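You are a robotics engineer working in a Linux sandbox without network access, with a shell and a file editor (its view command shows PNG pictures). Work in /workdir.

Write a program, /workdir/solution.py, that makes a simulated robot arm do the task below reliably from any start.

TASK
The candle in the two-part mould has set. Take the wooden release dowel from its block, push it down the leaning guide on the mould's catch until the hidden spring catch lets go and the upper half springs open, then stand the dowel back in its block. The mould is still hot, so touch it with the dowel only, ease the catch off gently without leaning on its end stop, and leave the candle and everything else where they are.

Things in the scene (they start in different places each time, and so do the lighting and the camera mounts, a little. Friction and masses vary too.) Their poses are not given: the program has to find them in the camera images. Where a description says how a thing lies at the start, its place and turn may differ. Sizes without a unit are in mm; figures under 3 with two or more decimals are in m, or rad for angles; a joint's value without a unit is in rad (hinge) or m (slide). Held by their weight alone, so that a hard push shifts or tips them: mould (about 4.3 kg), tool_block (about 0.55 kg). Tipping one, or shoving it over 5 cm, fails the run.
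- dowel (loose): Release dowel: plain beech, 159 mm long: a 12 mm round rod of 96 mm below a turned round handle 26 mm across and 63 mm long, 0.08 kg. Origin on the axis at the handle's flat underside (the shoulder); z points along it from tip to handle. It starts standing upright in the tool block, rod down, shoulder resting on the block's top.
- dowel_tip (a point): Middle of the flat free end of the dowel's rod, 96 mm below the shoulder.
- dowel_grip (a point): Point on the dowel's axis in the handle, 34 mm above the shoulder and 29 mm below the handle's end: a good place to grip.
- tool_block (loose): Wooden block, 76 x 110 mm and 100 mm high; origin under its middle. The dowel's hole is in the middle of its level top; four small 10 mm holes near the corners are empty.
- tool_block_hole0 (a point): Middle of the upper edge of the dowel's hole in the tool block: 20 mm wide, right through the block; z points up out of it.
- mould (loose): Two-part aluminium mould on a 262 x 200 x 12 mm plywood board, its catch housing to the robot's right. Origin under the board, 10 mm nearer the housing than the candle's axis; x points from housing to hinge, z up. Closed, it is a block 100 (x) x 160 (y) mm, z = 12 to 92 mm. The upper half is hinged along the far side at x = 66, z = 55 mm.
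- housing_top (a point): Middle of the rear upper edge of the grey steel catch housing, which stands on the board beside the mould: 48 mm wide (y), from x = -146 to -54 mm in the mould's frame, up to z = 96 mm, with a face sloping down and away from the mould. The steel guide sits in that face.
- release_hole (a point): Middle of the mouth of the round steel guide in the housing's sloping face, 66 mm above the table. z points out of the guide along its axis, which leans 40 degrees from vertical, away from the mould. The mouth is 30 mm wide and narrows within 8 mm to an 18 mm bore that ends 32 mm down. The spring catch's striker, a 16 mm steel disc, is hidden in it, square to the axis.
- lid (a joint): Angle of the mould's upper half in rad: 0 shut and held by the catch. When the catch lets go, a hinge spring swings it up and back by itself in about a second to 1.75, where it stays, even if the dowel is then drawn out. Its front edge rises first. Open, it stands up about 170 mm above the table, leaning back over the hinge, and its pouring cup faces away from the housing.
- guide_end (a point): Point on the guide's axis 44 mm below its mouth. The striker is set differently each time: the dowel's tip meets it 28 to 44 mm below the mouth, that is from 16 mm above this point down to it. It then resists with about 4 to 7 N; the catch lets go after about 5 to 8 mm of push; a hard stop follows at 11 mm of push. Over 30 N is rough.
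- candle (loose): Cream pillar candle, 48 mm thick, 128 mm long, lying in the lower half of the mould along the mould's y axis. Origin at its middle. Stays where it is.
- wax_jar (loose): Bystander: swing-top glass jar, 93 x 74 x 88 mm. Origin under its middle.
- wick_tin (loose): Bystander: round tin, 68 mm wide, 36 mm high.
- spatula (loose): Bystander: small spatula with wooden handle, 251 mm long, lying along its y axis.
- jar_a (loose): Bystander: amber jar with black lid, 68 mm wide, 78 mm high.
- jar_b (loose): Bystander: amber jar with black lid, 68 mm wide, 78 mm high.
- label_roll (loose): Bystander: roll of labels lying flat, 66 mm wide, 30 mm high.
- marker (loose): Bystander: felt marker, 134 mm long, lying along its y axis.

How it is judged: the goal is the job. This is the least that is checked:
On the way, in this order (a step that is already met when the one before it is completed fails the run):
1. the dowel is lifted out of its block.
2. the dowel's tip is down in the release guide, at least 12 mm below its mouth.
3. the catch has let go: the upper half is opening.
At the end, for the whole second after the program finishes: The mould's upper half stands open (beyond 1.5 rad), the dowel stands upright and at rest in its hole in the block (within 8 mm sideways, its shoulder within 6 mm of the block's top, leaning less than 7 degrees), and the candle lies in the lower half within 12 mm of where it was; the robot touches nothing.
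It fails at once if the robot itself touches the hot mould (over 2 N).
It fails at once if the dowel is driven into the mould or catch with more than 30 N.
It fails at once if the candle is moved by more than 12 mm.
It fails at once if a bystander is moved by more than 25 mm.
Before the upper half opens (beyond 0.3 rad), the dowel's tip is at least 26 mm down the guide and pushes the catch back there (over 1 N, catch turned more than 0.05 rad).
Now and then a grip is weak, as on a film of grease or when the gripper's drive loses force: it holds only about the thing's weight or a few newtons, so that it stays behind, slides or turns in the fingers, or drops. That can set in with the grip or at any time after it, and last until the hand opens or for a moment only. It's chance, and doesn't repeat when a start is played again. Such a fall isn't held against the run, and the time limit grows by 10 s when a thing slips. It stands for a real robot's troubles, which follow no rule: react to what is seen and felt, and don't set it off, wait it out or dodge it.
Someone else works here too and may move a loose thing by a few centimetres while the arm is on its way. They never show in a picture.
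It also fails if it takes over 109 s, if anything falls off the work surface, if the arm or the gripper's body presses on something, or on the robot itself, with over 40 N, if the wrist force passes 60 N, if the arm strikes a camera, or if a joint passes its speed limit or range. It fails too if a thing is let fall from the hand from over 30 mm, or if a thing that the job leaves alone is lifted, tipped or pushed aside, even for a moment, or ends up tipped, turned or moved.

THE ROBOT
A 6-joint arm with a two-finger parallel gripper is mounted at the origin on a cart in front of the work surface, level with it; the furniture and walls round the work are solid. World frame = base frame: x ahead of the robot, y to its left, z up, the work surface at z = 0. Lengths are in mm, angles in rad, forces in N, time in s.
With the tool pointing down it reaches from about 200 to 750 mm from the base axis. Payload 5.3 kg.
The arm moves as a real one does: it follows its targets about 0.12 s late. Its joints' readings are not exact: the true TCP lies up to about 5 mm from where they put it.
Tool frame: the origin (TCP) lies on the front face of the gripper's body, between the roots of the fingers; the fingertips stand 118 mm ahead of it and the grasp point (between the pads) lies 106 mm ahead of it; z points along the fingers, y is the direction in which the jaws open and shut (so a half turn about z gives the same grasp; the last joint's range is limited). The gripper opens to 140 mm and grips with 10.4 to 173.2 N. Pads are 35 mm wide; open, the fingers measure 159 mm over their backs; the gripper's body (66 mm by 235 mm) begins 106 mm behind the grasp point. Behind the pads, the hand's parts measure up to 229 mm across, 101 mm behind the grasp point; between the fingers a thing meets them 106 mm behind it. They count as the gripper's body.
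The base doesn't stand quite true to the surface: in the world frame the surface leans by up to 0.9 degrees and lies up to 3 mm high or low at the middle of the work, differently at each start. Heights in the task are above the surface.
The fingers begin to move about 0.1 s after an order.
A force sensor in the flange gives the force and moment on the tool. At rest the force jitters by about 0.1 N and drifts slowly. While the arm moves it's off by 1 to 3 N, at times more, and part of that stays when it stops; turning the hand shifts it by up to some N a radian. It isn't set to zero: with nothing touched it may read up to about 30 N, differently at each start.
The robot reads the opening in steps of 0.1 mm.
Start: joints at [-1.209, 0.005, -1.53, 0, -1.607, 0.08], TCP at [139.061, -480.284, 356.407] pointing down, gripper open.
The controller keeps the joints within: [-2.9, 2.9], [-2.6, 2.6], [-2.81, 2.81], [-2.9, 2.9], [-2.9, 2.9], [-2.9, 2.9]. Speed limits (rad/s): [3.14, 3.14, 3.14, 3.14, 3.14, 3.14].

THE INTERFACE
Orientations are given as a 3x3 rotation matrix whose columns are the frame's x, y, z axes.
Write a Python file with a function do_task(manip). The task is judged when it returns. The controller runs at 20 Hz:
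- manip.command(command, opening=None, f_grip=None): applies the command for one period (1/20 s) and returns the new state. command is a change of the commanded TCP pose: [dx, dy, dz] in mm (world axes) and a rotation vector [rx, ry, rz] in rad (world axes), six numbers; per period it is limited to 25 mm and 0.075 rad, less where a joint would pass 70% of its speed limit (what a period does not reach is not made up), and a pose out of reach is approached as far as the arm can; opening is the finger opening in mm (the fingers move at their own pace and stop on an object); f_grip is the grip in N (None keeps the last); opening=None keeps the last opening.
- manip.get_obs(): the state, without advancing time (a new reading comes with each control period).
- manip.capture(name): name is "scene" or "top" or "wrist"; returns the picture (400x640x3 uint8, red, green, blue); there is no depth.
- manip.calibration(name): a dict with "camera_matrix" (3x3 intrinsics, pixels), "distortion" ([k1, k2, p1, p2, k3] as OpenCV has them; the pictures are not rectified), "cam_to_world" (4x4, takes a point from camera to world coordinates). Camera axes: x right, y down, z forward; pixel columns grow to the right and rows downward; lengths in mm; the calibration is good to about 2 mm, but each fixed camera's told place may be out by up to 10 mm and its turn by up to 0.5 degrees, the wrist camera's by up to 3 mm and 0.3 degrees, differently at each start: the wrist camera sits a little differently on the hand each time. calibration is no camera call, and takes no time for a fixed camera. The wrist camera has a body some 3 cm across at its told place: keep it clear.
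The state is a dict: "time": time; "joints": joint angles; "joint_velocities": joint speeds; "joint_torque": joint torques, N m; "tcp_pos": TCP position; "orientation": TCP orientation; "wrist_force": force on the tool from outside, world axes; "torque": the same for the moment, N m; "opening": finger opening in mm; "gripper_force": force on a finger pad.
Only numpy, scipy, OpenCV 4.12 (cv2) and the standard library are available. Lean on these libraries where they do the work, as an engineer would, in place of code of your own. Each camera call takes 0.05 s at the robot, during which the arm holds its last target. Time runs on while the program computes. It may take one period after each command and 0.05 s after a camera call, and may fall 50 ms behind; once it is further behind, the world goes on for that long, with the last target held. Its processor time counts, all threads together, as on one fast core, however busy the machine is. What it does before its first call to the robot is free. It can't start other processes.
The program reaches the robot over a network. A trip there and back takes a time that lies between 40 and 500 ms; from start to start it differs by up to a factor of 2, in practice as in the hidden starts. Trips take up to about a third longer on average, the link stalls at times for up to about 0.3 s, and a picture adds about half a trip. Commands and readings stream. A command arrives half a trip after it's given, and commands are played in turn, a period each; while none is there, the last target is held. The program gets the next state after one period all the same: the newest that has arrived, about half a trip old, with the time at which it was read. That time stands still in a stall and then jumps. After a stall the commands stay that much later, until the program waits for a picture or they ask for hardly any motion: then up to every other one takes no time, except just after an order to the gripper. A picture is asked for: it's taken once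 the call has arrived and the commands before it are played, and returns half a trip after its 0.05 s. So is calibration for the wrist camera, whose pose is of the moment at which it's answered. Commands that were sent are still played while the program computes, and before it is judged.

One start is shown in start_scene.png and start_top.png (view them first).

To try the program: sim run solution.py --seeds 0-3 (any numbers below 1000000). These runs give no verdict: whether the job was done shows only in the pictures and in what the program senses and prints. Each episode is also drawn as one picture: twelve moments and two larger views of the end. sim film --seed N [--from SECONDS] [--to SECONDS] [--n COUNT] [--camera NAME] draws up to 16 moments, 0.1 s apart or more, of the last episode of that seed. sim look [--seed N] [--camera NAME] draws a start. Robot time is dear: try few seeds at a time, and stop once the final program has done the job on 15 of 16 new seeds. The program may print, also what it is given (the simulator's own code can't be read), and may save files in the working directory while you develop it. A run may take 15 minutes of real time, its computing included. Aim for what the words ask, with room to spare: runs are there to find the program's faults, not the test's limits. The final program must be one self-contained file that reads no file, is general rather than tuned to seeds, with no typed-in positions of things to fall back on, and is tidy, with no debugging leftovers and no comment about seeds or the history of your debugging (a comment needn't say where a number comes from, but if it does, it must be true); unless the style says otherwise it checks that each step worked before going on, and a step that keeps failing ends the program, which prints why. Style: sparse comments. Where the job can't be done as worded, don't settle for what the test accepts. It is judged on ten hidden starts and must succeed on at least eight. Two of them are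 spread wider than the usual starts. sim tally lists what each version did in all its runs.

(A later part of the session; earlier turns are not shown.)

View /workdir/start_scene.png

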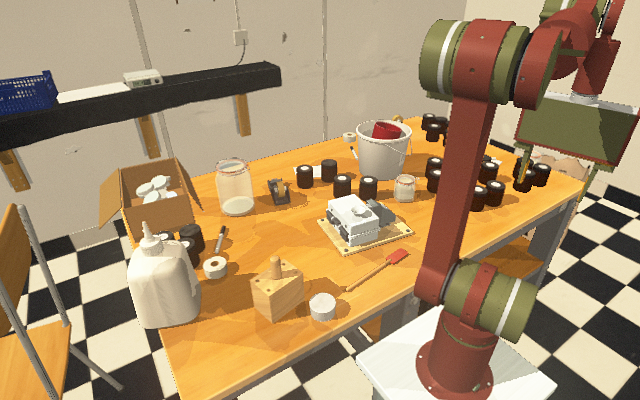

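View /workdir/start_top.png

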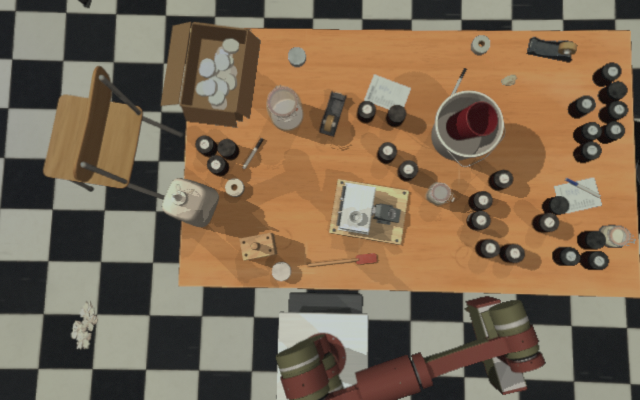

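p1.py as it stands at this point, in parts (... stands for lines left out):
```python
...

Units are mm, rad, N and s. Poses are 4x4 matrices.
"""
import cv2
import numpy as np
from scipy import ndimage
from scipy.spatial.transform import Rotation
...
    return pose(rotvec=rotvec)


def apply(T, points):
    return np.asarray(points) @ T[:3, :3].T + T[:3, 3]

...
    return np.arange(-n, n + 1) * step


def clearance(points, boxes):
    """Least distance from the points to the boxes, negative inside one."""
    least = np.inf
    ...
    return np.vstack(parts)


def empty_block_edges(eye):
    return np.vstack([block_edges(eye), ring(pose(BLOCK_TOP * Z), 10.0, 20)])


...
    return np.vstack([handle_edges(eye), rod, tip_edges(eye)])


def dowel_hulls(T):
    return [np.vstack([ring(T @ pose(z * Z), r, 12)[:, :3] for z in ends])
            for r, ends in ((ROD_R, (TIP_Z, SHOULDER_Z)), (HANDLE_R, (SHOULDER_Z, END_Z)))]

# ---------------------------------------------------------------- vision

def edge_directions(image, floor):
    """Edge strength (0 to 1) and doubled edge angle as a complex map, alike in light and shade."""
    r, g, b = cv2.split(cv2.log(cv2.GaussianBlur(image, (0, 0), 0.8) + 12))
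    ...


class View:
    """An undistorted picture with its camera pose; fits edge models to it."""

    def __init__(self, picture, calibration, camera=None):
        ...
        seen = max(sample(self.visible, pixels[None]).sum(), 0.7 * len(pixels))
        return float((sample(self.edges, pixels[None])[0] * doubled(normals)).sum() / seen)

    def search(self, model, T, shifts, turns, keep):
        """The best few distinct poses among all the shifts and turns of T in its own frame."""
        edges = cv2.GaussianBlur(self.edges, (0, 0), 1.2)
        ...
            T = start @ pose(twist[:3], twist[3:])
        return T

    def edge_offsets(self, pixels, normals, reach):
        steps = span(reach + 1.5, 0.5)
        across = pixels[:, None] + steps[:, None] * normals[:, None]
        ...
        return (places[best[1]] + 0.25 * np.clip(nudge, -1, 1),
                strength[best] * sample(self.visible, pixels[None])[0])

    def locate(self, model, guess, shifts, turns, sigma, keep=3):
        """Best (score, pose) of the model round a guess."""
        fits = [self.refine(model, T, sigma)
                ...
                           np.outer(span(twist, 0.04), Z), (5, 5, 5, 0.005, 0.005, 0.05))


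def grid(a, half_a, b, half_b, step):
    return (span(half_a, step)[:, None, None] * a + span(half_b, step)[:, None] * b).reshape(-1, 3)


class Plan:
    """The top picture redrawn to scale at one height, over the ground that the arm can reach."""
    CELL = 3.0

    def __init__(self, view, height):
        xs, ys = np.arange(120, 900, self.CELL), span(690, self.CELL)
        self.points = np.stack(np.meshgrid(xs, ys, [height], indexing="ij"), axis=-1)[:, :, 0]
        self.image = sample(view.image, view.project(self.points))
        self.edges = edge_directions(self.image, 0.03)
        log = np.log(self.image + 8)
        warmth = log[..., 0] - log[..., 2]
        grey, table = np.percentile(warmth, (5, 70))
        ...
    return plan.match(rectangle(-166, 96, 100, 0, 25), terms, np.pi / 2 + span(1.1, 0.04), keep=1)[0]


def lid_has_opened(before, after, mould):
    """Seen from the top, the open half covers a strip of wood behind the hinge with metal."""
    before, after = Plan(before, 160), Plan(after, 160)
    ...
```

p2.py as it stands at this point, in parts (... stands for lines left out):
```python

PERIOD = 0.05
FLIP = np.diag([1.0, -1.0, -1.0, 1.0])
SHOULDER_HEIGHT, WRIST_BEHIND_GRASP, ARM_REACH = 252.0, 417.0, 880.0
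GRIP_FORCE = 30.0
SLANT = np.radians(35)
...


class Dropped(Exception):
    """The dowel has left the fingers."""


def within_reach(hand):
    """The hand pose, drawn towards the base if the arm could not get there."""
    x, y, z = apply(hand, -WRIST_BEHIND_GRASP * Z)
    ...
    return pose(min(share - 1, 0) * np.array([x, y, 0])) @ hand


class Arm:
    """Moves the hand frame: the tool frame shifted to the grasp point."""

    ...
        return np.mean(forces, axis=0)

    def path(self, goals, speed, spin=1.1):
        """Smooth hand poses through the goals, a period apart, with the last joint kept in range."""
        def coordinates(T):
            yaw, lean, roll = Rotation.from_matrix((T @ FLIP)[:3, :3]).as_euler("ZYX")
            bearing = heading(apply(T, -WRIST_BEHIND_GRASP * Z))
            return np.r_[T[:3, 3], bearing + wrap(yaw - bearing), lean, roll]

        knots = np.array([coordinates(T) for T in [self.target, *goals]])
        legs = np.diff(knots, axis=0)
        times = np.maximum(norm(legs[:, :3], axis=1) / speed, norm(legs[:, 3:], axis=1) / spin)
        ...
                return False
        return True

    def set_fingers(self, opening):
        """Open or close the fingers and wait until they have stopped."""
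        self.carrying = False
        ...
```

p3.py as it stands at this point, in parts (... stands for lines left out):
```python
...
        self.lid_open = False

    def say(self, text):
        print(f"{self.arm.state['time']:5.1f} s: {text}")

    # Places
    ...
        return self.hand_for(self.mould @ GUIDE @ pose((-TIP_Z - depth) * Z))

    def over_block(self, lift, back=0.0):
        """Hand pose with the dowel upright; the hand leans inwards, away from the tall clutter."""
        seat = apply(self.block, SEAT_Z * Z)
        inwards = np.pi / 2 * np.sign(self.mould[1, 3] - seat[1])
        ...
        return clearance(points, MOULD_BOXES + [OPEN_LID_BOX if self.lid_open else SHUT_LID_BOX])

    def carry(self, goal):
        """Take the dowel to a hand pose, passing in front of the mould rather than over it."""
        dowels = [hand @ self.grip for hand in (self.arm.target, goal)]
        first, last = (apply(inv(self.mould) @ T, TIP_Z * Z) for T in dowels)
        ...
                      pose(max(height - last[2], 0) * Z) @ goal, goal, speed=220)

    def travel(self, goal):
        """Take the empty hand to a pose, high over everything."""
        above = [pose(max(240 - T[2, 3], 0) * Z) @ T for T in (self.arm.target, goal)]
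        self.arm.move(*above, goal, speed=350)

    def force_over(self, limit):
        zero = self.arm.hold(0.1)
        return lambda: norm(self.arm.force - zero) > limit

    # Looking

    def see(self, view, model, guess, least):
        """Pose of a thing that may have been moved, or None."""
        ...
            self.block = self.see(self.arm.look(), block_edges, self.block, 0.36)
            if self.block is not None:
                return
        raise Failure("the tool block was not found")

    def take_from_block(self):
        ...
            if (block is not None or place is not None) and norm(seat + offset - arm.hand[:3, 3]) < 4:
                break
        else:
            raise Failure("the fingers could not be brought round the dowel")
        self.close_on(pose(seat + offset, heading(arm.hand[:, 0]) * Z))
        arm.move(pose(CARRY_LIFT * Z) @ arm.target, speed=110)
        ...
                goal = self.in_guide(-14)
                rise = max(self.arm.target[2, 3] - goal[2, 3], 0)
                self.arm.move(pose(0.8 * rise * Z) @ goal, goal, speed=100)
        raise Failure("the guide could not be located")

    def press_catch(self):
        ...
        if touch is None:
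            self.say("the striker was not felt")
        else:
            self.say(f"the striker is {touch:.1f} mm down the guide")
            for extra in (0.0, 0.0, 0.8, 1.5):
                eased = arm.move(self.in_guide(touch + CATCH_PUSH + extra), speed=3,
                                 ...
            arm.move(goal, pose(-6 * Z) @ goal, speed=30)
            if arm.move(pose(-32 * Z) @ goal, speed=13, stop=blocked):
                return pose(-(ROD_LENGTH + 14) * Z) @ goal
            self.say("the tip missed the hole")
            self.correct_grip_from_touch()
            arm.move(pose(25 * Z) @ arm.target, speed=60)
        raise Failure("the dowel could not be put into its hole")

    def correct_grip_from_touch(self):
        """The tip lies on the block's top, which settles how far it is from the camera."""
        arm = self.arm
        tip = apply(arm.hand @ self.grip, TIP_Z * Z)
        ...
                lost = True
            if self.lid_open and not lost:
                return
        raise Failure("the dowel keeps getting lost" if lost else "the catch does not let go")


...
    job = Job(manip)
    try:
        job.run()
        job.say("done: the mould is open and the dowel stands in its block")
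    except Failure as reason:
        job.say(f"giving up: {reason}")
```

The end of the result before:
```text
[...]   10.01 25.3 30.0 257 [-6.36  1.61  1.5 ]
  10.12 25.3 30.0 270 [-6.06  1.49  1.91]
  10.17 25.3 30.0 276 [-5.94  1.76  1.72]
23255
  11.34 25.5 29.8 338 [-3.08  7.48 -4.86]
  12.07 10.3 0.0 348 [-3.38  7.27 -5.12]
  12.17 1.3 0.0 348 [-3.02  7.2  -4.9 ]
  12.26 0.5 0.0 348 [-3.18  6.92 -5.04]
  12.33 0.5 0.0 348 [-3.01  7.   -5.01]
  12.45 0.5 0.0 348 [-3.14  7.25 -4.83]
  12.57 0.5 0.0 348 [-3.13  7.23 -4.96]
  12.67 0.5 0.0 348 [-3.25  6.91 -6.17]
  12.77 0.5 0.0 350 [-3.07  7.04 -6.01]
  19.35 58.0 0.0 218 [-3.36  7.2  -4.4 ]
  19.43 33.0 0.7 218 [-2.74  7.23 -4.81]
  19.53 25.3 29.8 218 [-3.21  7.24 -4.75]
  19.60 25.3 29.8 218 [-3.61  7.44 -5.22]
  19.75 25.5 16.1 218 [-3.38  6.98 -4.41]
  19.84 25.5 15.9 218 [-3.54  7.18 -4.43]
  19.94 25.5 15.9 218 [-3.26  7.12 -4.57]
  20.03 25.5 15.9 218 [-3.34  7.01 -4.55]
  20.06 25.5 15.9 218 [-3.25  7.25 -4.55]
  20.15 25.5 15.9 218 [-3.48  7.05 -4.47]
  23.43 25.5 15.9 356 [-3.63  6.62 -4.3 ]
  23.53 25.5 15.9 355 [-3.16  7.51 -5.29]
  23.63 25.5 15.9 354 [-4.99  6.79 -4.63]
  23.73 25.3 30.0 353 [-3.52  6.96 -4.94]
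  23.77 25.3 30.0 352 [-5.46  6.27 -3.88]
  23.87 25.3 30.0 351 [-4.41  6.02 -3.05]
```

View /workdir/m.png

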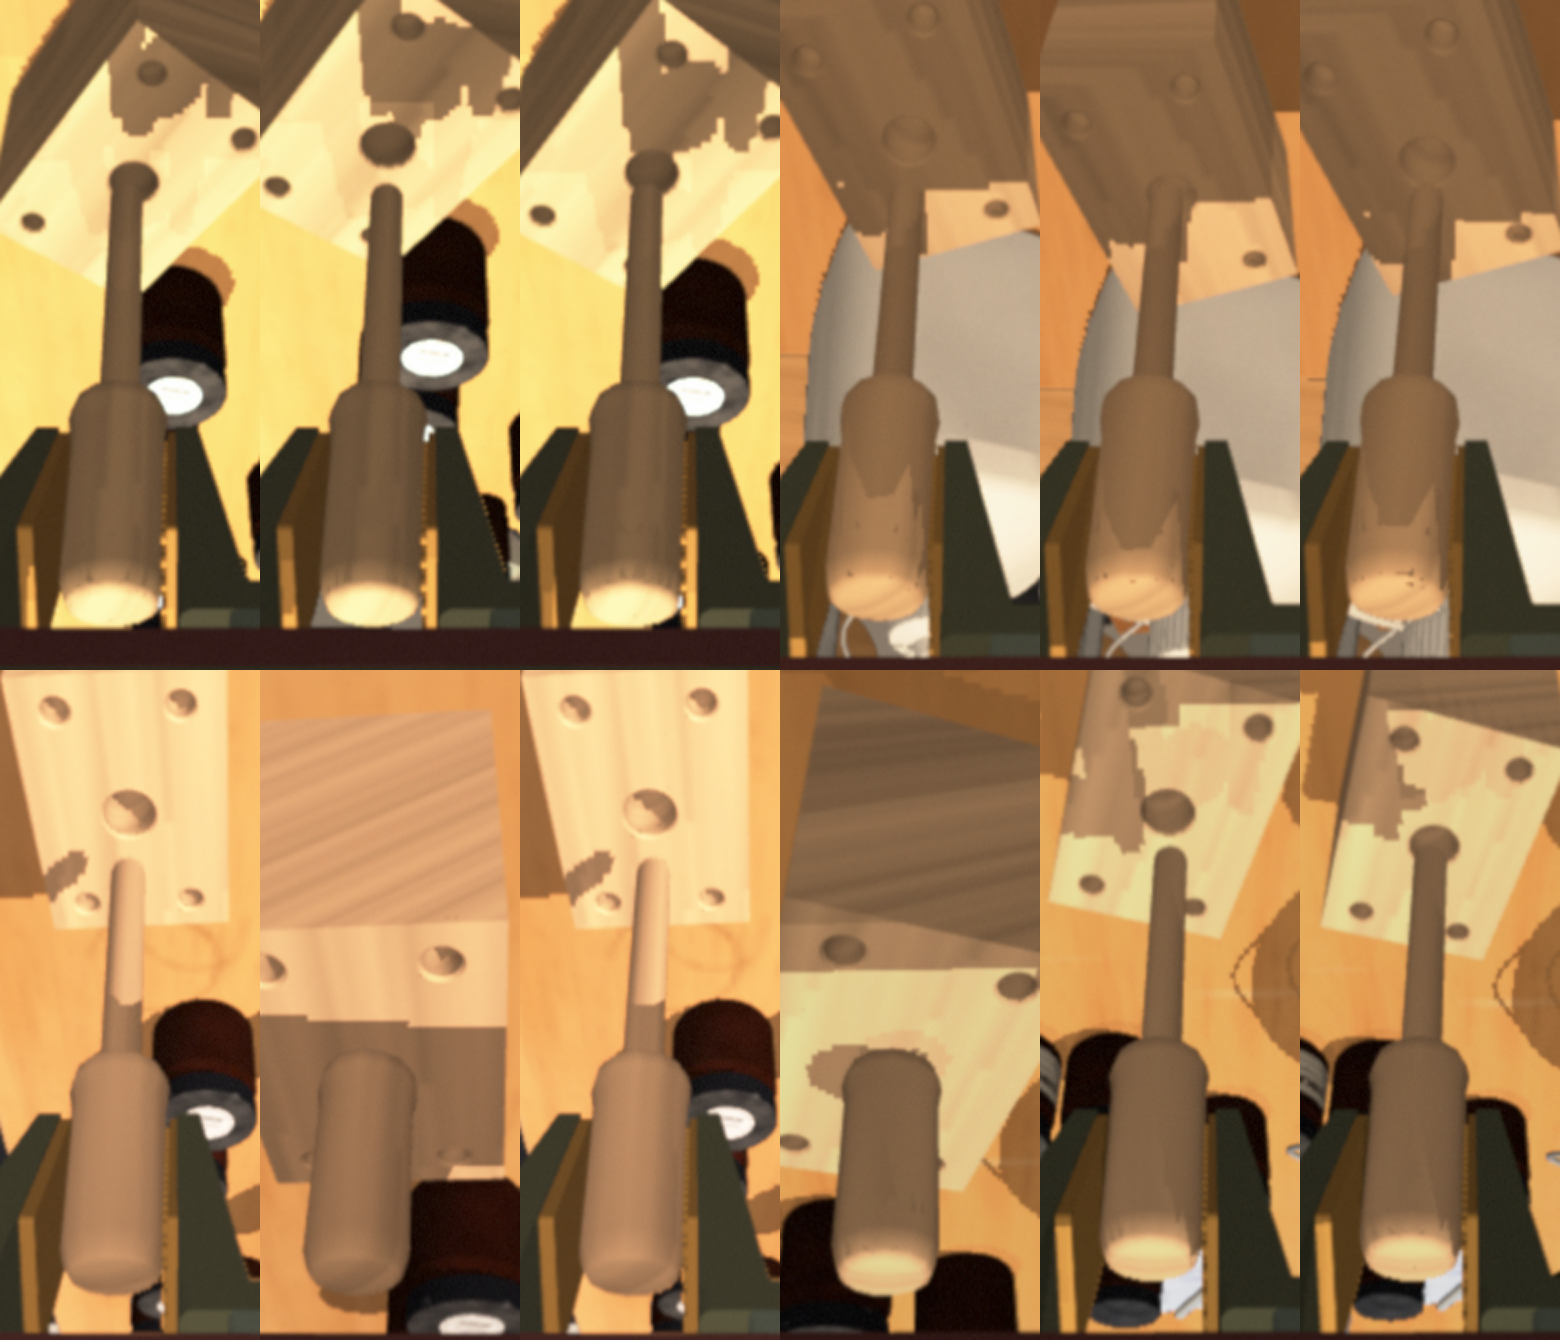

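```bash
cd /workdir; python3 - <<'E'
s=open('p1.py').read()
a=s.index("    def search(self");b=s.index("    def edge_offsets")
s=s[:a]+'''    def scan(self, model, T, shifts, turns):
        """Rough scores for every turn and shift of T in its own frame."""
        edges = cv2.GaussianBlur(self.edges, (0, 0), 1.2)
        to_picture = self.K @ inv(self.camera)[:3]
        moves = np.float32(shifts @ (to_picture @ T)[:, :3].T)
        scores = []
        for rotvec in turns:
            turned = T @ turn(rotvec)
            points, _, normals = self.outline(model, turned)
            base = np.float32(apply(to_picture @ turned, points[::2]))
            u, v, w = (moves[:, k, None] + base[:, k] for k in range(3))
            found = cv2.remap(edges, u / w, v / w, cv2.INTER_NEAREST).reshape(len(moves), -1)
            scores.append(found @ np.float32(doubled(normals[::2])).ravel() / len(base))
        return np.array(scores)

    def equations(self, model, T, reach):
        """For each outline point: how the pose moves it, how far off its edge is, and a weight."""
        points, pixels, normals = self.outline(model, T)
        world = apply(T, points)
        slopes = np.stack([((self.project(world + 0.1 * axis) - pixels) * normals).sum(1) / 0.1
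                           for axis in T[:3, :3].T], axis=1)
        return np.c_[slopes, np.cross(points, slopes)], *self.edge_offsets(pixels, normals, reach)

'''+s[b:]
a=s.index("    def locate(self");b=s.index("class Plan")
s=s[:a]+'''
def refine(views, model, start, doubt):
    """Pull the outline on to nearby edges; doubt is that of start's three shifts and three turns."""
    twist, stiffness = np.zeros(6), np.diag(2 / np.square(doubt))
    T = start
    for reach in (5, 4, 3, 2.5, 2, 2):
        J, offsets, weights = map(np.concatenate, zip(*(v.equations(model, T, reach) for v in views)))
        step = np.zeros(6)
        for _ in range(4):
            weighted = J.T * weights / (1 + ((offsets - J @ step) / (0.25 * reach)) ** 2)
            step = np.linalg.solve(weighted @ J + stiffness, weighted @ offsets - stiffness @ twist)
        twist += step
        T = start @ pose(twist[:3], twist[3:])
    return T


def locate(views, model, guess, shifts, turns, doubt, keep=3):
    """Best fit of the model among the shifts and turns of a guess."""
    rough = sum(view.scan(model, guess, shifts, turns) for view in views)
    starts = [guess]
    for _ in range(keep):
        i, j = np.unravel_index(rough.argmax(), rough.shape)
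        starts.append(guess @ pose(shifts[j], turns[i]))
        rough[np.ix_(norm(turns - turns[i], axis=1) < 0.12, norm(shifts - shifts[j], axis=1) < 6)] = -9
    poses = [refine(views, model, start, doubt) for start in starts]
    return best_fit(Fit(np.mean([view.score(model, T) for view in views]), T) for T in poses)


def best_fit(fits):
    return max(fits, key=lambda fit: fit.score)


def locate_standing(view, model, guess, least):
    """Pose of a thing that stands on the table and may have been moved, or None."""
    level = pose(guess[:3, 3], heading(guess[:, 0]) * Z)
    for shift, twist, enough in ((10, 0.08, least + 0.15), (80, 0.5, least)):
        fit = locate([view], model, level, grid(X, shift, Y, shift, 2.5),
                     np.outer(span(twist, 0.04), Z), (5, 5, 5, 0.005, 0.005, 0.05))
        print('   ', model.__name__, round(fit.score, 2), fit.pose[:3, 3], np.degrees(rotvec_of(fit.pose)))  #DBG
        if fit.score > enough:
            return fit.pose
    return None


def locate_loose_dowel(views, guesses):
    """Pose of a fallen dowel from two pictures, or None: the first finds it, both give its depth."""
    fits = [locate(views[:1], dowel_edges, guess, grid(Y, 45, Z, 45, 2.5),
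                   np.outer(span(0.3, 0.04), X), (10, 5, 5, 0.05, 0.1, 0.001), keep=1)
            for guess in guesses]
    deep = []
    for _, T in sorted(fits, key=lambda fit: -fit.score)[:3]:
        eye = apply(inv(T), views[0].camera[:3, 3])
        deep.append(locate(views, dowel_edges, T, grid(2 * eye / norm(eye), 24, Z, 8, 2),
                           np.outer(span(0.4, 0.04), np.cross(Z, eye) / norm(eye[:2])),
                           (5, 5, 5, 0.05, 0.05, 0.001), keep=2))
    fit = best_fit(deep)
    print('    loose', np.array([f.score for f in fits + deep]) * 100, fit.pose[:3, 3], fit.pose[:3, 2] * 100)  #DBG
    return levelled(fit.pose) if fit.score > 0.45 else None


'''+s[b:]
s=s.replace('''def clearance(''','''def grid(a, half_a, b, half_b, step):
    return (span(half_a, step)[:, None, None] * a + span(half_b, step)[:, None] * b).reshape(-1, 3)


def leaning(pos, yaw, lean):
    """Dowel pose whose tip points towards yaw, lean away from straight down."""
    return pose(pos, yaw * Z) @ turn(-lean * Y)


def levelled(dowel):
    return leaning(dowel[:3, 3], heading(-dowel[:, 2]), np.arccos(dowel[2, 2]))


def clearance(''')
s=s.replace("import cv2\n","from collections import namedtuple\nfrom itertools import product\n\nimport cv2\n",1)
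s=s.replace('''def edge_directions(''','''Fit = namedtuple("Fit", "score pose")


def edge_directions(''')
s=s.replace('"""An undistorted picture with its camera pose; fits edge models to it."""','"""An undistorted picture with its camera\'s pose."""')
s=s.replace('''def lid_has_opened''','''def guess_fallen_dowels(before, after):
    """Places of dowel-shaped changes between two top pictures; x points to the tip."""
    before, after = Plan(before, HANDLE_R), Plan(after, HANDLE_R)
    change = np.log((after.image + 12) / (before.image + 12))
    change = norm(change - np.median(change, axis=(0, 1)), axis=2)
    changed = np.float32(np.clip((change - 0.05) / 0.1, 0, 1))
    body = np.vstack([grid(X, 27, Y, 9, 9), line((36, 0, 0), (126, 0, 0), 6)[:, :3]])
    beside = rectangle(-60, 160, 42, 0, 30)
    outline = np.vstack([line((a, s * r, 0), (b, s * r, 0), 12) for s in (-1, 1)
                         for a, b, r in ((-29, 34, HANDLE_R), (34, 130, ROD_R))])
    terms = [(changed, body, 3.0), (changed, beside, -2.0), (after.wood, body[::3], 1.0)]
    return after.match(outline, terms, np.arange(0, 2 * np.pi, 0.1), keep=3)


def lid_has_opened''')
s=s.replace("SEAT_Z =","BLOCK_BOX = ((-BLOCK_X, -BLOCK_Y, 0), (BLOCK_X, BLOCK_Y, BLOCK_TOP))\nSEAT_Z =")
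open('p1.py','w').write(s)

s=open('p2.py').read()
s=s.replace("SHOULDER_HEIGHT, WRIST_BEHIND_GRASP, ARM_REACH = 252.0, 417.0, 880.0","""SHOULDER_HEIGHT, UPPER_ARM, FOREARM, WRIST_BEHIND_GRASP = 252.0, 397.5, 496.6, 417.0
ARM_SIDE_OFFSET, ARM_REACH = 40.0, 875.0""")
s=s.replace('''class Arm:''','''def strain(hand):
    """Zero if the arm takes the hand pose comfortably; grows towards its limits."""
    x, y, z = apply(hand, -WRIST_BEHIND_GRASP * Z) - SHOULDER_HEIGHT * Z
    radius, distance = np.hypot(x, y), norm((x, y, z))
    if radius < 190 or distance > ARM_REACH:
        return 1.0
    at_wrist = np.arccos((FOREARM ** 2 + distance ** 2 - UPPER_ARM ** 2) / (2 * FOREARM * distance))
    forearm = Rotation.from_euler("ZY", (np.arctan2(y, x) + ARM_SIDE_OFFSET / radius,
                                         np.arctan2(radius, z) + at_wrist))
    q4, q5, q6 = (forearm.inv() * Rotation.from_matrix(hand[:3, :3] * (-1, -1, 1))).as_euler("ZYZ")
    return max(abs(q4) - 1.6, 0.45 - q5, q5 - 2.5, abs(q6) - 2.75, 0)


class Arm:''')
open('p2.py','w').write(s)
E
cat > p3.py <<'E'
# ---------------------------------------------------------------- the job

WIDE_OPEN, NARROW_OPEN = 120.0, 46.0
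CARRY_LIFT = 126.0
CATCH_PUSH = 8.7  # the catch lets go by about 8 mm, its end stop comes at 11 mm
MAX_PUSHES, MAX_ROUNDS = 4, 8


class Job:
    def __init__(self, manip):
        self.arm = Arm(manip)
        self.first_view = self.arm.look_from_top()
        self.mould = guess_mould(self.first_view)
        self.block = None
        self.grip = SLANTED_GRIP  # the dowel's pose in the hand frame
        self.slips = 0
        self.pushes = 0
        self.lid_open = False

    def say(self, text):
        print(f"{self.arm.state['time']:5.1f} s: {text}")

    # Places and moves

    def hand_for(self, dowel):
        return dowel @ inv(self.grip)

    def tip(self, hand):
        return apply(hand @ self.grip, TIP_Z * Z)

    def in_guide(self, depth):
        return self.hand_for(self.mould @ GUIDE @ pose((-TIP_Z - depth) * Z))

    def over_block(self, lift, back=0.0):
        """Hand pose with the dowel upright; the hand leans inwards, away from the tall clutter."""
        seat = apply(self.block, SEAT_Z * Z)
        inwards = np.copysign(np.pi / 2, self.mould[1, 3] - seat[1])

        def cost(yaw):
            hand = self.hand_for(pose(seat, yaw * Z))
            return (abs(yaw - inwards) + max(12 - self.mould_clearance(hand, WIDE_OPEN), 0)
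                    + 100 * (strain(hand) + strain(raised(hand, CARRY_LIFT))))

        yaw = inwards if cost(inwards) == 0 else min(inwards + span(1.5, 0.3), key=cost)
        return self.hand_for(pose(seat, yaw * Z) @ pose((back, 0, lift)))

    def mould_clearance(self, hand, opening):
        points = apply(inv(self.mould) @ hand, self.arm.surface(opening))
        return clearance(points, MOULD_BOXES + [OPEN_LID_BOX if self.lid_open else SHUT_LID_BOX])

    def carry(self, goal):
        """Take the dowel to a hand pose, passing in front of the mould rather than over it."""
        ends = self.arm.target, goal
        first, last = (apply(inv(self.mould), self.tip(hand)) for hand in ends)
        height = BLOCK_TOP + CARRY_LIFT - ROD_LENGTH
        route = way_round_mould(first[:2], last[:2])
        done = np.cumsum(norm(np.diff(route, axis=0), axis=1))
        yaws = np.interp(done, (0, done[-1]), [hand_coordinates(hand)[3] for hand in ends])
        corners = [self.hand_for(pose(apply(self.mould, (x, y, height - TIP_Z)), yaw * Z))
                   for (x, y), yaw in zip(route[1:-1], yaws)]
        self.arm.move(raised(ends[0], max(height - first[2], 0)), *corners,
                      raised(goal, max(height - last[2], 0)), goal, speed=220)

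    def travel(self, goal):
        """Take the empty hand to a pose, high over everything."""
        above = [raised(T, max(230 - T[2, 3], 0)) for T in (self.arm.target, goal)]
        self.arm.move(*above, goal, speed=350)

    # Looking

    def see_block(self, view, model):
        block = locate_standing(view, model, self.block, 0.34)
        if block is not None:
            self.block = block
        return block is not None

    def see_mould(self, view):
        mould = locate_standing(view, mould_edges, self.mould, 0.45)
        if mould is not None:
            self.mould = mould
        return mould is not None

    def see_standing_dowel(self):
        """Take a picture; where the dowel's grip point is if it stands in the block, else None."""
        view = self.arm.look()
        self.see_block(view, block_edges)
        fit = locate([view], handle_edges, self.block @ pose(SEAT_Z * Z), grid(X, 4, Y, 4, 1),
                     np.zeros((1, 3)), (1, 1, 0.2, 0.005, 0.005, 0.001), keep=1)
        print('    handle', round(fit.score, 2), round(view.score(hole_edges, self.block), 2), (inv(self.block) @ fit.pose)[:3, 3])  #DBG
        return fit.pose[:3, 3] if fit.score > max(0.3, view.score(hole_edges, self.block)) else None

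    def look_past_dowel(self):
        view = self.arm.look()
        return view.hide(self.arm.hulls() + dowel_hulls(self.arm.hand @ self.grip))

    def see_grip(self, view):
        """Update the dowel's pose in the hand."""
        arm = self.arm
        rims = [ring(self.block @ pose((x, y, BLOCK_TOP)), r, 12)[:, :3]
                for x, y, r in [(0, 0, 10), *((x, y, 5) for x, y in BLOCK_HOLES)]]
        view.hide(arm.hulls()[:1] + rims)  # a hole's rim looks like the tip
        dowel = refine([view], dowel_edges, arm.hand @ self.grip, (0.5, 3, 0.5, 0.006, 0.008, 0.001))
        score, tip_score = view.score(dowel_edges, dowel), view.score(tip_edges, dowel)
        print('    grip', round(score, 2), round(tip_score, 2), round(arm.state['gripper_force'], 1))  #DBG
        if score < 0.75 or tip_score < 0.5:
            centred = arm.hand @ pose(self.grip[1, 3] * Y) @ SLANTED_GRIP
            other = locate([view], dowel_edges, centred, grid(X, 26, Z, 46, 2),
                           np.outer(span(0.9, 0.03), Y), (4, 3, 4, 0.006, 0.04, 0.001), keep=5)
            ends = [view.project(apply(T, np.outer((SHOULDER_Z, END_Z), Z)))
                    for T in (dowel, other.pose)]
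            handle_moved = norm(ends[1] - ends[0], axis=1).max() > 3.5
            tip_moved = view.score(tip_edges, other.pose) > max(0.7, tip_score + 0.4)
            print('    other', round(other.score, 2), handle_moved, tip_moved, (inv(dowel) @ other.pose)[:3, 3], np.degrees(rotvec_of(inv(dowel) @ other.pose)))  #DBG
            if other.score > max(score + 0.07, 0.45) and (handle_moved or tip_moved):
                self.say("the dowel has shifted in the fingers")
                dowel = other.pose
                self.slips += 1
        self.grip = inv(arm.hand) @ dowel

    def grip_is_sound(self):
        error = inv(SLANTED_GRIP) @ self.grip
        return (norm(error[:3, 3]) < 12 and norm(rotvec_of(error)) < 0.2
                and self.arm.state["gripper_force"] > 0.8 * GRIP_FORCE)

    # Taking the dowel

    def find_block(self):
        self.arm.step(self.arm.target, WIDE_OPEN)
        for guess in guess_blocks(self.first_view):
            self.block = guess
            self.travel(self.over_block(100, back=55))
            if self.see_block(self.arm.look(), block_edges):
                return
        raise Failure("the tool block was not found")

    def take_from_block(self):
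        arm = self.arm
        goal = self.over_block(0)
        for _ in range(4):
            if distance(goal, arm.target) > 15:
                arm.move(raised(arm.target, max((goal - arm.target)[2, 3] + 55, 0)), raised(goal, 55))
            if not arm.move(goal, speed=60, stop=arm.force_over(10)):
                arm.move(raised(arm.target, 70))
            place = self.see_standing_dowel()
            if place is None:
                raise Lost
            goal = pose(place - apply(self.block, SEAT_Z * Z)) @ self.over_block(0)
            if distance(goal, arm.hand) < 4.5 and norm(rotvec_of(inv(goal) @ arm.hand)) < 0.1:
                self.close_on(pose(place, heading(arm.hand[:, 0]) * Z))
                arm.move(raised(arm.target, CARRY_LIFT), speed=110)
                self.see_grip(arm.look())
                return
        raise Failure("the fingers could not be brought round the dowel")

    def close_on(self, dowel):
        arm = self.arm
        self.grip = inv(arm.hand) @ dowel
        self.grip[1, 3] = 0
        arm.set_fingers(0)
        if abs(arm.state["opening"] - 2 * HANDLE_R) > 4:
            arm.set_fingers(NARROW_OPEN)
            raise Lost
        arm.carrying = True

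    # Releasing the catch

    def release_catch(self):
        """Push until the mould is open, or until the dowel needs to be gripped afresh."""
        if not self.grip_is_sound():
            return
        self.carry(raised(self.in_guide(-10), 60))
        while self.pushes < MAX_PUSHES and self.aim_at_guide():
            self.pushes += 1
            self.press_catch()
            if self.lid_open:
                return
            slips = self.slips
            self.see_grip(self.arm.look())
            if self.slips > slips:
                return

    def aim_at_guide(self):
        """Bring the tip in front of the guide; False if the grip is no longer fit for the push."""
        arm = self.arm
        for _ in range(5):
            view = self.look_past_dowel()
            found = self.see_mould(view)
            self.see_grip(view)
            goal = self.in_guide(-14)
            if not self.grip_is_sound():
                return False
            if not found:
                arm.move(pose(70 * Z + 40 * self.mould[:3, 0]) @ goal, speed=100)
            elif distance(goal, arm.hand) > 5:
                arm.move(raised(goal, 0.7 * max((arm.target - goal)[2, 3], 0)), goal, speed=100)
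            else:
                return True
        raise Failure("the guide could not be located")

    def press_catch(self):
        arm = self.arm
        guide = self.mould @ GUIDE
        arm.move(self.in_guide(-7), speed=30)
        shut = arm.look_from_top()
        arm.hold(0.15)
        zero = arm.hold(0.2)
        depths, loads = [], []

        def overloaded(limit):
            depths.append(-apply(inv(guide), self.tip(arm.hand))[2])
            loads.append((arm.force - zero) @ guide[:3, 2])
            PUSH.append(np.r_[arm.state['time'], 0, 0, -depths[-1], (arm.force - zero) @ guide[:3, :3], 0])  #DBG
            return norm(arm.force - zero) > limit

        def opened():
            self.lid_open = self.lid_open or lid_has_opened(shut, arm.look_from_top(), self.mould)
            return self.lid_open

        try:
            if arm.move(self.in_guide(22), speed=12, stop=lambda: overloaded(7)):
                HOOK(self, 'bore')  #DBG
                arm.move(self.in_guide(54), speed=5,
                         stop=lambda: overloaded(10) or first_touch(depths, loads) is not None)
            touch = first_touch(depths, loads)
            if touch is not None:
                self.say(f"the striker is {touch:.1f} mm down the guide")
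                for extra in (0.0, 0.0, 0.7, 1.4):
                    eased = arm.move(self.in_guide(touch + CATCH_PUSH + extra), speed=3,
                                     stop=lambda: overloaded(12))
                    if not eased:
                        break
                    arm.hold(0.3)
                    if opened():
                        break
            HOOK(self, 'pushed')  #DBG
            arm.move(self.in_guide(-18), speed=45)
        except Lost:
            arm.hold(1.0)
            opened()
            raise
        self.say(f"the mould is {'open' if opened() else 'still shut'}; pushed {max(loads):.1f} N")

    # Putting the dowel back

    def enter_block(self):
        """Line the tip up with the hole and feel it in; returns the hand pose that seats the dowel."""
        arm = self.arm
        if distance(self.over_block(CARRY_LIFT), arm.target) > 50:
            self.carry(self.over_block(CARRY_LIFT, back=45))
        for _ in range(9):
            view = self.look_past_dowel()
            found = self.see_block(view, empty_block_edges)
            self.see_grip(view)
            seated = self.over_block(0)
            ready = raised(seated, ROD_LENGTH + 26)
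            if not found:
                arm.move(self.over_block(CARRY_LIFT + 20, back=80), speed=100)
            elif norm(self.tip(ready) - self.tip(arm.hand)) > 8 or distance(ready, arm.hand) > 15:
                arm.move(raised(arm.target, max((self.tip(ready) - self.tip(arm.hand))[2], 0)),
                         ready, speed=100)
            else:
                arm.move(raised(seated, ROD_LENGTH + 8), speed=50)
                if arm.move(raised(seated, ROD_LENGTH - 16), speed=13, stop=arm.force_over(4.5)):
                    return seated
                self.say("the tip missed the hole")
                self.correct_grip_from_touch()
                arm.move(ready, speed=60)
        raise Failure("the dowel could not be put into its hole")

    def correct_grip_from_touch(self):
        """The tip lies on the block's top, which settles how far it is from the camera."""
        arm = self.arm
        tip = self.tip(arm.hand)
        ray = tip - (arm.tool @ arm.mount)[:3, 3]
        error = np.clip(self.block[2, 3] + BLOCK_TOP - tip[2], -10, 10)
        self.grip = inv(arm.hand) @ pose(ray * error / ray[2]) @ arm.hand @ self.grip

    def stand_in_block(self):
        arm = self.arm
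        seated = self.enter_block()
        lowest = apply(seated, arm.surface(2 * HANDLE_R))[:, 2].min() - self.block[2, 3]
        seated = raised(seated, max(BLOCK_TOP - lowest, 0))  # after a slip the fingers may land first
        if not arm.move(raised(seated, 4), speed=60, stop=arm.force_over(10)):
            arm.move(arm.hand, speed=60)
            arm.move(raised(seated, 4), speed=15, stop=arm.force_over(15))
        arm.hold(0.3)
        arm.move(raised(seated, -5), speed=4, stop=arm.force_over(2))
        arm.move(raised(arm.target, 1.5), speed=20)
        arm.set_fingers(80)
        self.grip = SLANTED_GRIP

    # Recovering a fallen dowel

    def recover(self):
        """Get the dowel back into its block from wherever it has ended up."""
        arm = self.arm
        tip = self.tip(arm.hand)
        self.grip = SLANTED_GRIP
        if arm.state["opening"] < NARROW_OPEN - 2:
            arm.set_fingers(NARROW_OPEN)
        if norm(tip[:2] - self.block[:2, 3]) < 25:
            self.travel(self.over_block(100, back=55))
            if self.see_standing_dowel() is not None:
                arm.step(arm.target, WIDE_OPEN)
                return
        dowel = self.find_in_guide() if norm(tip - apply(self.mould, MOUTH)) < 100 else None
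        if dowel is not None:
            way_out = 60 * dowel[:3, 2]
        else:
            dowel, way_out = self.find_on_table(), 30 * Z
        self.pick_up(dowel)
        arm.move(pose(way_out) @ arm.target, speed=60)
        high = raised(arm.target, SEAT_Z + CARRY_LIFT - arm.target[2, 3])
        arm.move(high, speed=200)
        self.stand_in_block()

    def look_twice(self, spot, yaw):
        """Two pictures of a spot from above, side by side."""
        hands = [pose((*spot[:2], 200), yaw * Z) @ pose((15, y, 0)) @ FLIP for y in (-30, 65)]
        self.travel(hands[0])
        first = self.arm.look()
        self.arm.move(hands[1])
        return [first, self.arm.look()]

    def find_in_guide(self):
        drooping = self.mould @ GUIDE @ pose(-20 * Z, -0.22 * Y) @ pose(115 * Z)
        views = self.look_twice(apply(drooping, -40 * Z), heading(self.mould[:, 0]))
        dowel = locate_loose_dowel(views, [drooping], guided_dowel_edges)
        return dowel if dowel is not None and distance(dowel, drooping) < 35 else None

    def find_on_table(self):
        arm = self.arm
        self.travel(arm.home)  # the arm and its shadow then lie as in the first picture
        arm.hold(0.2)
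        for spot in guess_fallen_dowels(self.first_view, arm.look_from_top()):
            middle, yaw = apply(spot, 45 * X) + self.block[2, 3] * Z, heading(spot[:, 0])
            yaws = sorted((yaw, yaw + np.pi), key=lambda a: abs(wrap(a - heading(middle))))
            guesses = [leaning(middle + height * Z, a, np.pi / 2 + slope) @ pose(45 * Z)
                       for a in yaws for height, slope in RESTING_POSES]
            print('    spot', middle, yaw)  #DBG
            views = self.look_twice(middle, yaws[0])
            dowel = locate_loose_dowel(views, guesses, dowel_edges)
            if dowel is not None:
                if distance(dowel, self.mould @ GUIDE) < 200:
                    self.see_mould(views[0]) or self.see_mould(views[1])
                return dowel
        raise Failure("the fallen dowel was not found")

    def plan_pick(self, dowel):
        """A slanted grip on a fallen dowel that keeps the hand clear of its surroundings."""
        clutter = Plan(self.first_view, CLUTTER_HEIGHT)
        table = max(self.block[2, 3], self.mould[2, 3]) if dowel[2, 3] > 25 else dowel[2, 3] - HANDLE_R
        options = []
        for slant, roll, skew, rise in product((0.7, 0.85, 1.0, 1.15, 1.3), span(0.4, 0.2),
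                                               (0, -0.2, 0.2, -0.4, 0.4), (0, 6, 9, 11, 13)):
            jawed = dowel @ turn(skew * X) @ turn(roll * Z)  # the jaws take out the skew
            hand = jawed @ pose((rise, 0, -2)) @ inv(turn(slant * Y) @ FLIP)
            awkward = 2 * abs(slant - 0.85) + 3 * abs(roll) + 8 * abs(skew) + rise ** 2 / 150
            options.append((awkward, hand, jawed))
        options.sort(key=lambda option: option[0])
        surface = self.arm.surface(NARROW_OPEN)
        for _, hand, jawed in options:
            points = apply(hand, surface)
            low_body = points[(surface[:, 2] < -100) & (points[:, 2] < table + CLUTTER_HEIGHT + 8)]
            if (points[:, 2].min() > table + 3 and clutter.is_wood(low_body)
                    and clearance(apply(inv(self.block), points), [BLOCK_BOX]) > 4
                    and strain(hand) == 0 and self.mould_clearance(hand, NARROW_OPEN) > 5
                    and self.mould_clearance(raised(hand, 50), NARROW_OPEN) > 5):
                print('    pick', _, hand_coordinates(hand), (inv(hand) @ jawed)[:3, 3])  #DBG
                return hand, jawed
        raise Failure("the fallen dowel lies where the fingers cannot safely get at it")

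    def pick_up(self, dowel):
        arm = self.arm
        hand, jawed = self.plan_pick(dowel)
        self.travel(raised(hand, 45))
        fit = locate([arm.look()], guided_dowel_edges, dowel, grid(Y, 30, Z, 4, 1.5),
                     np.outer(span(0.12, 0.03), X), (0.5, 4, 2, 0.03, 0.01, 0.001))
        print('    again', round(fit.score, 2), (inv(dowel) @ fit.pose)[:3, 3])  #DBG
        if fit.score > 0.45:
            hand, jawed = self.plan_pick(levelled(fit.pose))
        arm.move(raised(hand, 30), speed=80)
        if not arm.move(hand, speed=25, stop=arm.force_over(4)):
            arm.move(raised(arm.hand, 2), speed=60)
        arm.hold(0.5)
        self.close_on(jawed)

    def run(self):
        arm = self.arm
        self.find_block()
        lost = False
        for _ in range(MAX_ROUNDS):
            try:
                if lost:
                    self.recover()
                    lost = False
                if not self.lid_open and self.pushes < MAX_PUSHES:
                    self.take_from_block()
                    self.release_catch()
                    self.stand_in_block()
                if self.lid_open or self.pushes == MAX_PUSHES:
                    arm.move(raised(arm.target, 55), self.over_block(70), speed=150)
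                    if self.see_standing_dowel() is None:
                        raise Lost
                    break
            except Lost:
                self.say("the dowel is not where it should be")
                lost = True
        if lost or not self.lid_open:
            raise Failure("the dowel keeps getting lost" if lost else "the catch does not let go")


def do_task(manip):
    job = Job(manip)
    try:
        job.run()
        job.say("done: the mould is open and the dowel stands in its block")
    except Failure as reason:
        job.say(f"giving up: {reason}")
E
python3 - <<'E'
s=open('p3.py').read()
s=s.replace("MAX_PUSHES, MAX","""CLUTTER_HEIGHT = 88.0
# Height of a fallen dowel's middle and the slope up to its tip: flat, propped up, on top of a thing.
RESTING_POSES = [(13, 0), (28, 0), (35, 0.35), (35, -0.35), (60, 0.7), (60, -0.7), (108, 0)]
MAX_PUSHES, MAX""",1)
open('p3.py','w').write(s)
s=open('p2.py').read()
s=s.replace("Dropped","Lost").replace("The dowel has left the fingers.","The dowel is not in the fingers, or not in the block, when it should be.")
a=s.index("        def coordinates(T)");b=s.index("        knots =")
s=s[:a]+s[b:].replace("[coordinates(T)","[hand_coordinates(T)")
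s=s.replace(", a period apart, with the last joint kept in range.",", a period apart.")
s=s.replace('''def within_reach''','''def hand_coordinates(hand):
    """Position, yaw, lean and roll, with the yaw unwound as the last joint's range demands."""
    yaw, lean, roll = Rotation.from_matrix((hand @ FLIP)[:3, :3]).as_euler("ZYX")
    bearing = heading(apply(hand, -WRIST_BEHIND_GRASP * Z))
    return np.r_[hand[:3, 3], bearing + wrap(yaw - bearing), lean, roll]


def within_reach''')
s=s.replace('''    def set_fingers''','''    def force_over(self, limit):
        """A stop condition: the force has changed by more than the limit from what it is now."""
        zero = self.hold(0.15)
        return lambda: norm(self.force - zero) > limit

    def set_fingers''')
s=s.replace("radius, distance = np.hypot(x, y), norm((x, y, z))","radius, stretch = np.hypot(x, y), norm((x, y, z))").replace("or distance > ARM","or stretch > ARM").replace("+ distance ** 2","+ stretch ** 2").replace("FOREARM * distance","FOREARM * stretch")
open('p2.py','w').write(s)
s=open('p1.py').read()
s=s.replace('''def apply(''','''def raised(T, height):
    return pose(height * Z) @ T


def distance(A, B):
    return norm(A[:3, 3] - B[:3, 3])


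def apply(''')
s=s.replace('''def empty_block_edges(eye):
    return np.vstack([block_edges(eye), ring(pose(BLOCK_TOP * Z), 10.0, 20)])''','''def hole_edges(eye):
    return ring(pose(BLOCK_TOP * Z), 10.0, 20)


def empty_block_edges(eye):
    return np.vstack([block_edges(eye), hole_edges(eye)])''')
s=s.replace('''def dowel_hulls''','''def guided_dowel_edges(eye):
    """What shows of the dowel even when its tip is in the guide."""
    return np.vstack([handle_edges(eye), cylinder_sides(eye, ROD_R, TIP_Z + 40, SHOULDER_Z - 6)])


def dowel_hulls''')
s=s.replace("def locate_loose_dowel(views, guesses):","def locate_loose_dowel(views, guesses, model):").replace("locate(views[:1], dowel_edges,","locate(views[:1], model,").replace("locate(views, dowel_edges, T","locate(views, model, T")
open('p1.py','w').write(s)
E
cat >> tail.py <<'E'
def HOOK(job,where): pass
E
cat > inj1.py <<'E'
# probe the bore's centre by touch, then let the dowel fall on the way back
_st={'n':None}
def HOOK(job,where):
    arm=job.arm
    if where=='bore' and 'p' not in _st:
        _st['p']=1;G=job.mould@GUIDE;c=job.in_guide(17);arm.move(c,speed=20);r=[]
        for d in (X,-X,Y,-Y):
            arm.hold(.7);arm.move(pose(G[:3,:3]@d*9)@c,speed=2.5,stop=arm.force_over(1.3));r.append(apply(inv(G),job.tip(arm.hand))@abs(d));arm.move(c,speed=20)
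        print('BORE',np.array(r))
    if where=='pushed': _st['n']=72
_step=Arm.step
def step(self,t,opening=None):
    if _st['n'] is not None:
        _st['n']-=1
        if _st['n']==6: opening=34
        if _st['n']==0: opening=0;_st['n']=None
    _step(self,t,opening)
Arm.step=step
E
cat p1.py p2.py p3.py tail.py inj1.py > dev.py; sim run dev.py --seeds 12-15
```

```text
seed 12: stopped at 53.81 s: the program stopped with an error, or used up its computing time (53.81 s, 0.57 s of it while the program computed)
  peaks (forces smoothed over 0.04 s; joint_speed as a share of its limit): {'wrist_N': 6.52, 'joint_speed': 0.51}
  printed:
    Traceback (most recent call last):
      File "/workdir/dev.py", line 1069, in do_task
        try: _do(L)
             ~~~^^^
      File "/workdir/dev.py", line 1049, in do_task
        job.run()
        ~~~~~~~^^
      File "/workdir/dev.py", line 1028, in run
        self.recover()
        ~~~~~~~~~~~~^^
      File "/workdir/dev.py", line 944, in recover
        self.pick_up(dowel)
        ~~~~~~~~~~~~^^^^^^^
      File "/workdir/dev.py", line 1008, in pick_up
        hand, jawed = self.plan_pick(dowel)
                      ~~~~~~~~~~~~~~^^^^^^^
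      File "/workdir/dev.py", line 998, in plan_pick
        if (points[:, 2].min() > table + 3 and clutter.is_wood(low_body)
                                               ^^^^^^^^^^^^^^^
    AttributeError: 'Plan' object has no attribute 'is_wood'
        block_edges 0.81 [510.  260.3  -0.6] [ -0.4  -0.3 154.9]
        block_edges 0.79 [509.1 259.1  -1. ] [ -0.5  -0.2 154.9]
        handle 0.96 0.34 [ -0.    0.6 134. ]
        grip 0.84 0.96 30.0
        mould_edges 0.85 [514.4 -12.6  -2. ] [-0.1 -0.  77.4]
        grip 0.88 0.95 30.0
        mould_edges 0.84 [514.3 -13.1  -0.6] [-0.2 -0.1 77.6]
        grip 0.88 0.97 30.0
    BORE [ 3.7 -3.4  3.3 -3.4]
     37.4 s: the striker is 27.4 mm down the guide
        lid area 9675
     41.3 s: the mould is open; pushed 6.6 N
     44.0 s: the dowel is not where it should be
        spot [401.5 109.   -1. ] -1.7831853071795865
        loose [37.4 37.9 35.6 46.7 34.5 31.4 40.1 78.3 77.  56.3 46.5 56.9 37.  37.3 73.4 74.3 57.5] [409.3 147.1   9.2] [25.7 96.5  5.9]
    d/r_37504.pkl
    gripforce [(8.7, 30), (43.6, 0)]
seed 13: stopped at 54.61 s: the program stopped with an error, or used up its computing time (54.61 s, 0.47 s of it while the program computed)
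  peaks (forces smoothed over 0.04 s; joint_speed as a share of its limit): {'wrist_N': 5.92, 'joint_speed': 0.47}
  printed:
    Traceback (most recent call last):
      File "/workdir/dev.py", line 1069, in do_task
        try: _do(L)
             ~~~^^^
      File "/workdir/dev.py", line 1049, in do_task
        job.run()
        ~~~~~~~^^
      File "/workdir/dev.py", line 1028, in run
        self.recover()
        ~~~~~~~~~~~~^^
      File "/workdir/dev.py", line 944, in recover
        self.pick_up(dowel)
        ~~~~~~~~~~~~^^^^^^^
      File "/workdir/dev.py", line 1008, in pick_up
        hand, jawed = self.plan_pick(dowel)
                      ~~~~~~~~~~~~~~^^^^^^^
      File "/workdir/dev.py", line 998, in plan_pick
        if (points[:, 2].min() > table + 3 and clutter.is_wood(low_body)
                                               ^^^^^^^^^^^^^^^
    AttributeError: 'Plan' object has no attribute 'is_wood'
        block_edges 0.77 [523.6 298.4   2.3] [  0.2  -0.1 141.4]
        block_edges 0.63 [522.7 298.4   1.8] [  0.6  -0.1 141.4]
        handle 0.9 0.12 [ -0.7   0.8 134.1]
        grip 0.84 0.85 29.8
        mould_edges 0.78 [595.1  60.8  -3.8] [ 0.1  0.  80.5]
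        grip 0.83 0.9 29.8
        mould_edges 0.78 [594.6  60.3  -3.3] [ 0.1  0.2 80.8]
        grip 0.85 0.96 29.8
    BORE [ 0.8 -3.3  3.1 -3.4]
     37.6 s: the striker is 29.2 mm down the guide
        lid area 10278
     41.4 s: the mould is open; pushed 6.1 N
     44.2 s: the dowel is not where it should be
        spot [438.8 145.8   1.8] -1.2831853071795867
        loose [43.7 63.8 43.2 48.2 30.8 32.1 30.  78.8 60.9 55.7 65.9 56.4 38.4 30.7 76.2 76.3 49.2] [413.  185.7  16.2] [-32.7  94.    9.4]
    d/r_82969.pkl
    gripforce [(8.8, 30), (43.8, 0)]
seed 14: stopped at 53.83 s: the program stopped with an error, or used up its computing time (53.83 s, 0.47 s of it while the program computed)
  peaks (forces smoothed over 0.04 s; joint_speed as a share of its limit): {'wrist_N': 5.74, 'joint_speed': 0.49}
  printed:
    Traceback (most recent call last):
      File "/workdir/dev.py", line 1069, in do_task
        try: _do(L)
             ~~~^^^
      File "/workdir/dev.py", line 1049, in do_task
        job.run()
        ~~~~~~~^^
      File "/workdir/dev.py", line 1028, in run
        self.recover()
        ~~~~~~~~~~~~^^
      File "/workdir/dev.py", line 944, in recover
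        self.pick_up(dowel)
        ~~~~~~~~~~~~^^^^^^^
      File "/workdir/dev.py", line 1008, in pick_up
        hand, jawed = self.plan_pick(dowel)
                      ~~~~~~~~~~~~~~^^^^^^^
      File "/workdir/dev.py", line 998, in plan_pick
        if (points[:, 2].min() > table + 3 and clutter.is_wood(low_body)
                                               ^^^^^^^^^^^^^^^
    AttributeError: 'Plan' object has no attribute 'is_wood'
        block_edges 0.68 [392.3 214.5  -1.7] [-0.  -0.2  8.6]
        block_edges 0.64 [391.8 214.   -2.2] [-0.  -0.3  8.8]
        handle 0.76 0.13 [ -0.6  -0.2 134. ]
        grip 0.85 0.97 29.9
        mould_edges 0.82 [518.7  41.8  -5. ] [ 0.  -0.1 87.4]
        grip 0.83 0.92 29.9
        mould_edges 0.86 [518.7  40.8  -4.3] [ 0.  -0.2 87.6]
        grip 0.78 0.91 29.9
    BORE [ 5.  -2.8  3.1 -3.3]
     37.9 s: the striker is 31.7 mm down the guide
        lid area 9918
     41.9 s: the mould is open; pushed 6.1 N
     44.7 s: the dowel is not where it should be
        spot [366.9  67.5  -2.2] -0.9831853071795856
        loose [57.2 52.4 52.9 56.3 37.6 42.1 44.8 44.6 46.6 46.2 31.6 53.4 35.4 39.  50.3 56.5 54.1] [332.7 102.5  33. ] [-55.8  79.2  24.8]
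    d/r_89359.pkl
    gripforce [(8.3, 30), (44.2, 0)]
seed 15: ran (61.46 s, 0.63 s of it while the program computed)
  peaks (forces smoothed over 0.04 s; joint_speed as a share of its limit): {'wrist_N': 13.15, 'joint_speed': 0.34}
  printed:
        block_edges 0.91 [ 590.9 -348.3   -6.8] [  0.1  -0.3 179.3]
        block_edges 0.87 [ 590.7 -347.8   -7.3] [  0.2  -0.3 179.2]
        handle 0.88 0.29 [ -0.1  -0.5 134. ]
        grip 0.85 0.97 29.9
        mould_edges 0.82 [581.4  67.9  -6.3] [ 0.2  0.  72.2]
        grip 0.85 0.93 29.9
        mould_edges 0.87 [581.8  70.1  -5.4] [ 0.1  0.1 72.3]
        grip 0.86 0.97 29.9
    BORE [ 4.5 -4.6  3.1 -3.6]
     36.6 s: the striker is 27.9 mm down the guide
        lid area 10449
     40.3 s: the mould is open; pushed 6.6 N
        empty_block_edges 0.97 [ 590.8 -348.3   -9.5] [  0.2  -0.1 179.5]
        grip 0.87 0.97 0.0
        empty_block_edges 0.88 [ 590.8 -348.6   -7.7] [  0.   -0.1 179.3]
        grip 0.29 0.05 30.2
        other 0.61 True False [  4.3  -1.  -31.5] [  0.4 -30.7  -0.1]
     44.5 s: the dowel has shifted in the fingers
        empty_block_edges 0.03 [ 590.8 -348.4   -7.9] [  0.    0.  179.7]
        empty_block_edges 0.19 [ 509.4 -418.3   -9.5] [ -0.   -0.  168.3]
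        grip 0.35 0.0 30.0
        other 0.75 True True [ 4.5 -0.3  0. ] [-1.1 20.2  0.2]
     46.4 s: the dowel has shifted in the fingers
        empty_block_edges 0.95 [ 590.6 -349.7   -7. ] [  0.   -0.1 179.2]
        grip 0.85 0.97 30.0
        empty_block_edges 0.59 [ 590.6 -348.1   -7.4] [  0.    0.  179.2]
        grip 0.86 0.97 30.0
        block_edges 0.89 [ 591.5 -348.4   -7.4] [  0.1  -0.1 179.3]
        handle 0.89 0.19 [ -0.1  -0.6 134.1]
     59.8 s: done: the mould is open and the dowel stands in its block
    d/r_21076.pkl
    gripforce [(8.9, 30), (42.9, 0), (43.5, 30), (57.7, 0)]
seed 12 drawn, picture: /workdir/pics/film_18_12.png
seed 13 drawn, picture: /workdir/pics/film_18_13.png
seed 14 drawn, picture: /workdir/pics/film_18_14.png
seed 15 drawn, picture: /workdir/pics/film_18_15.png
4 run
```

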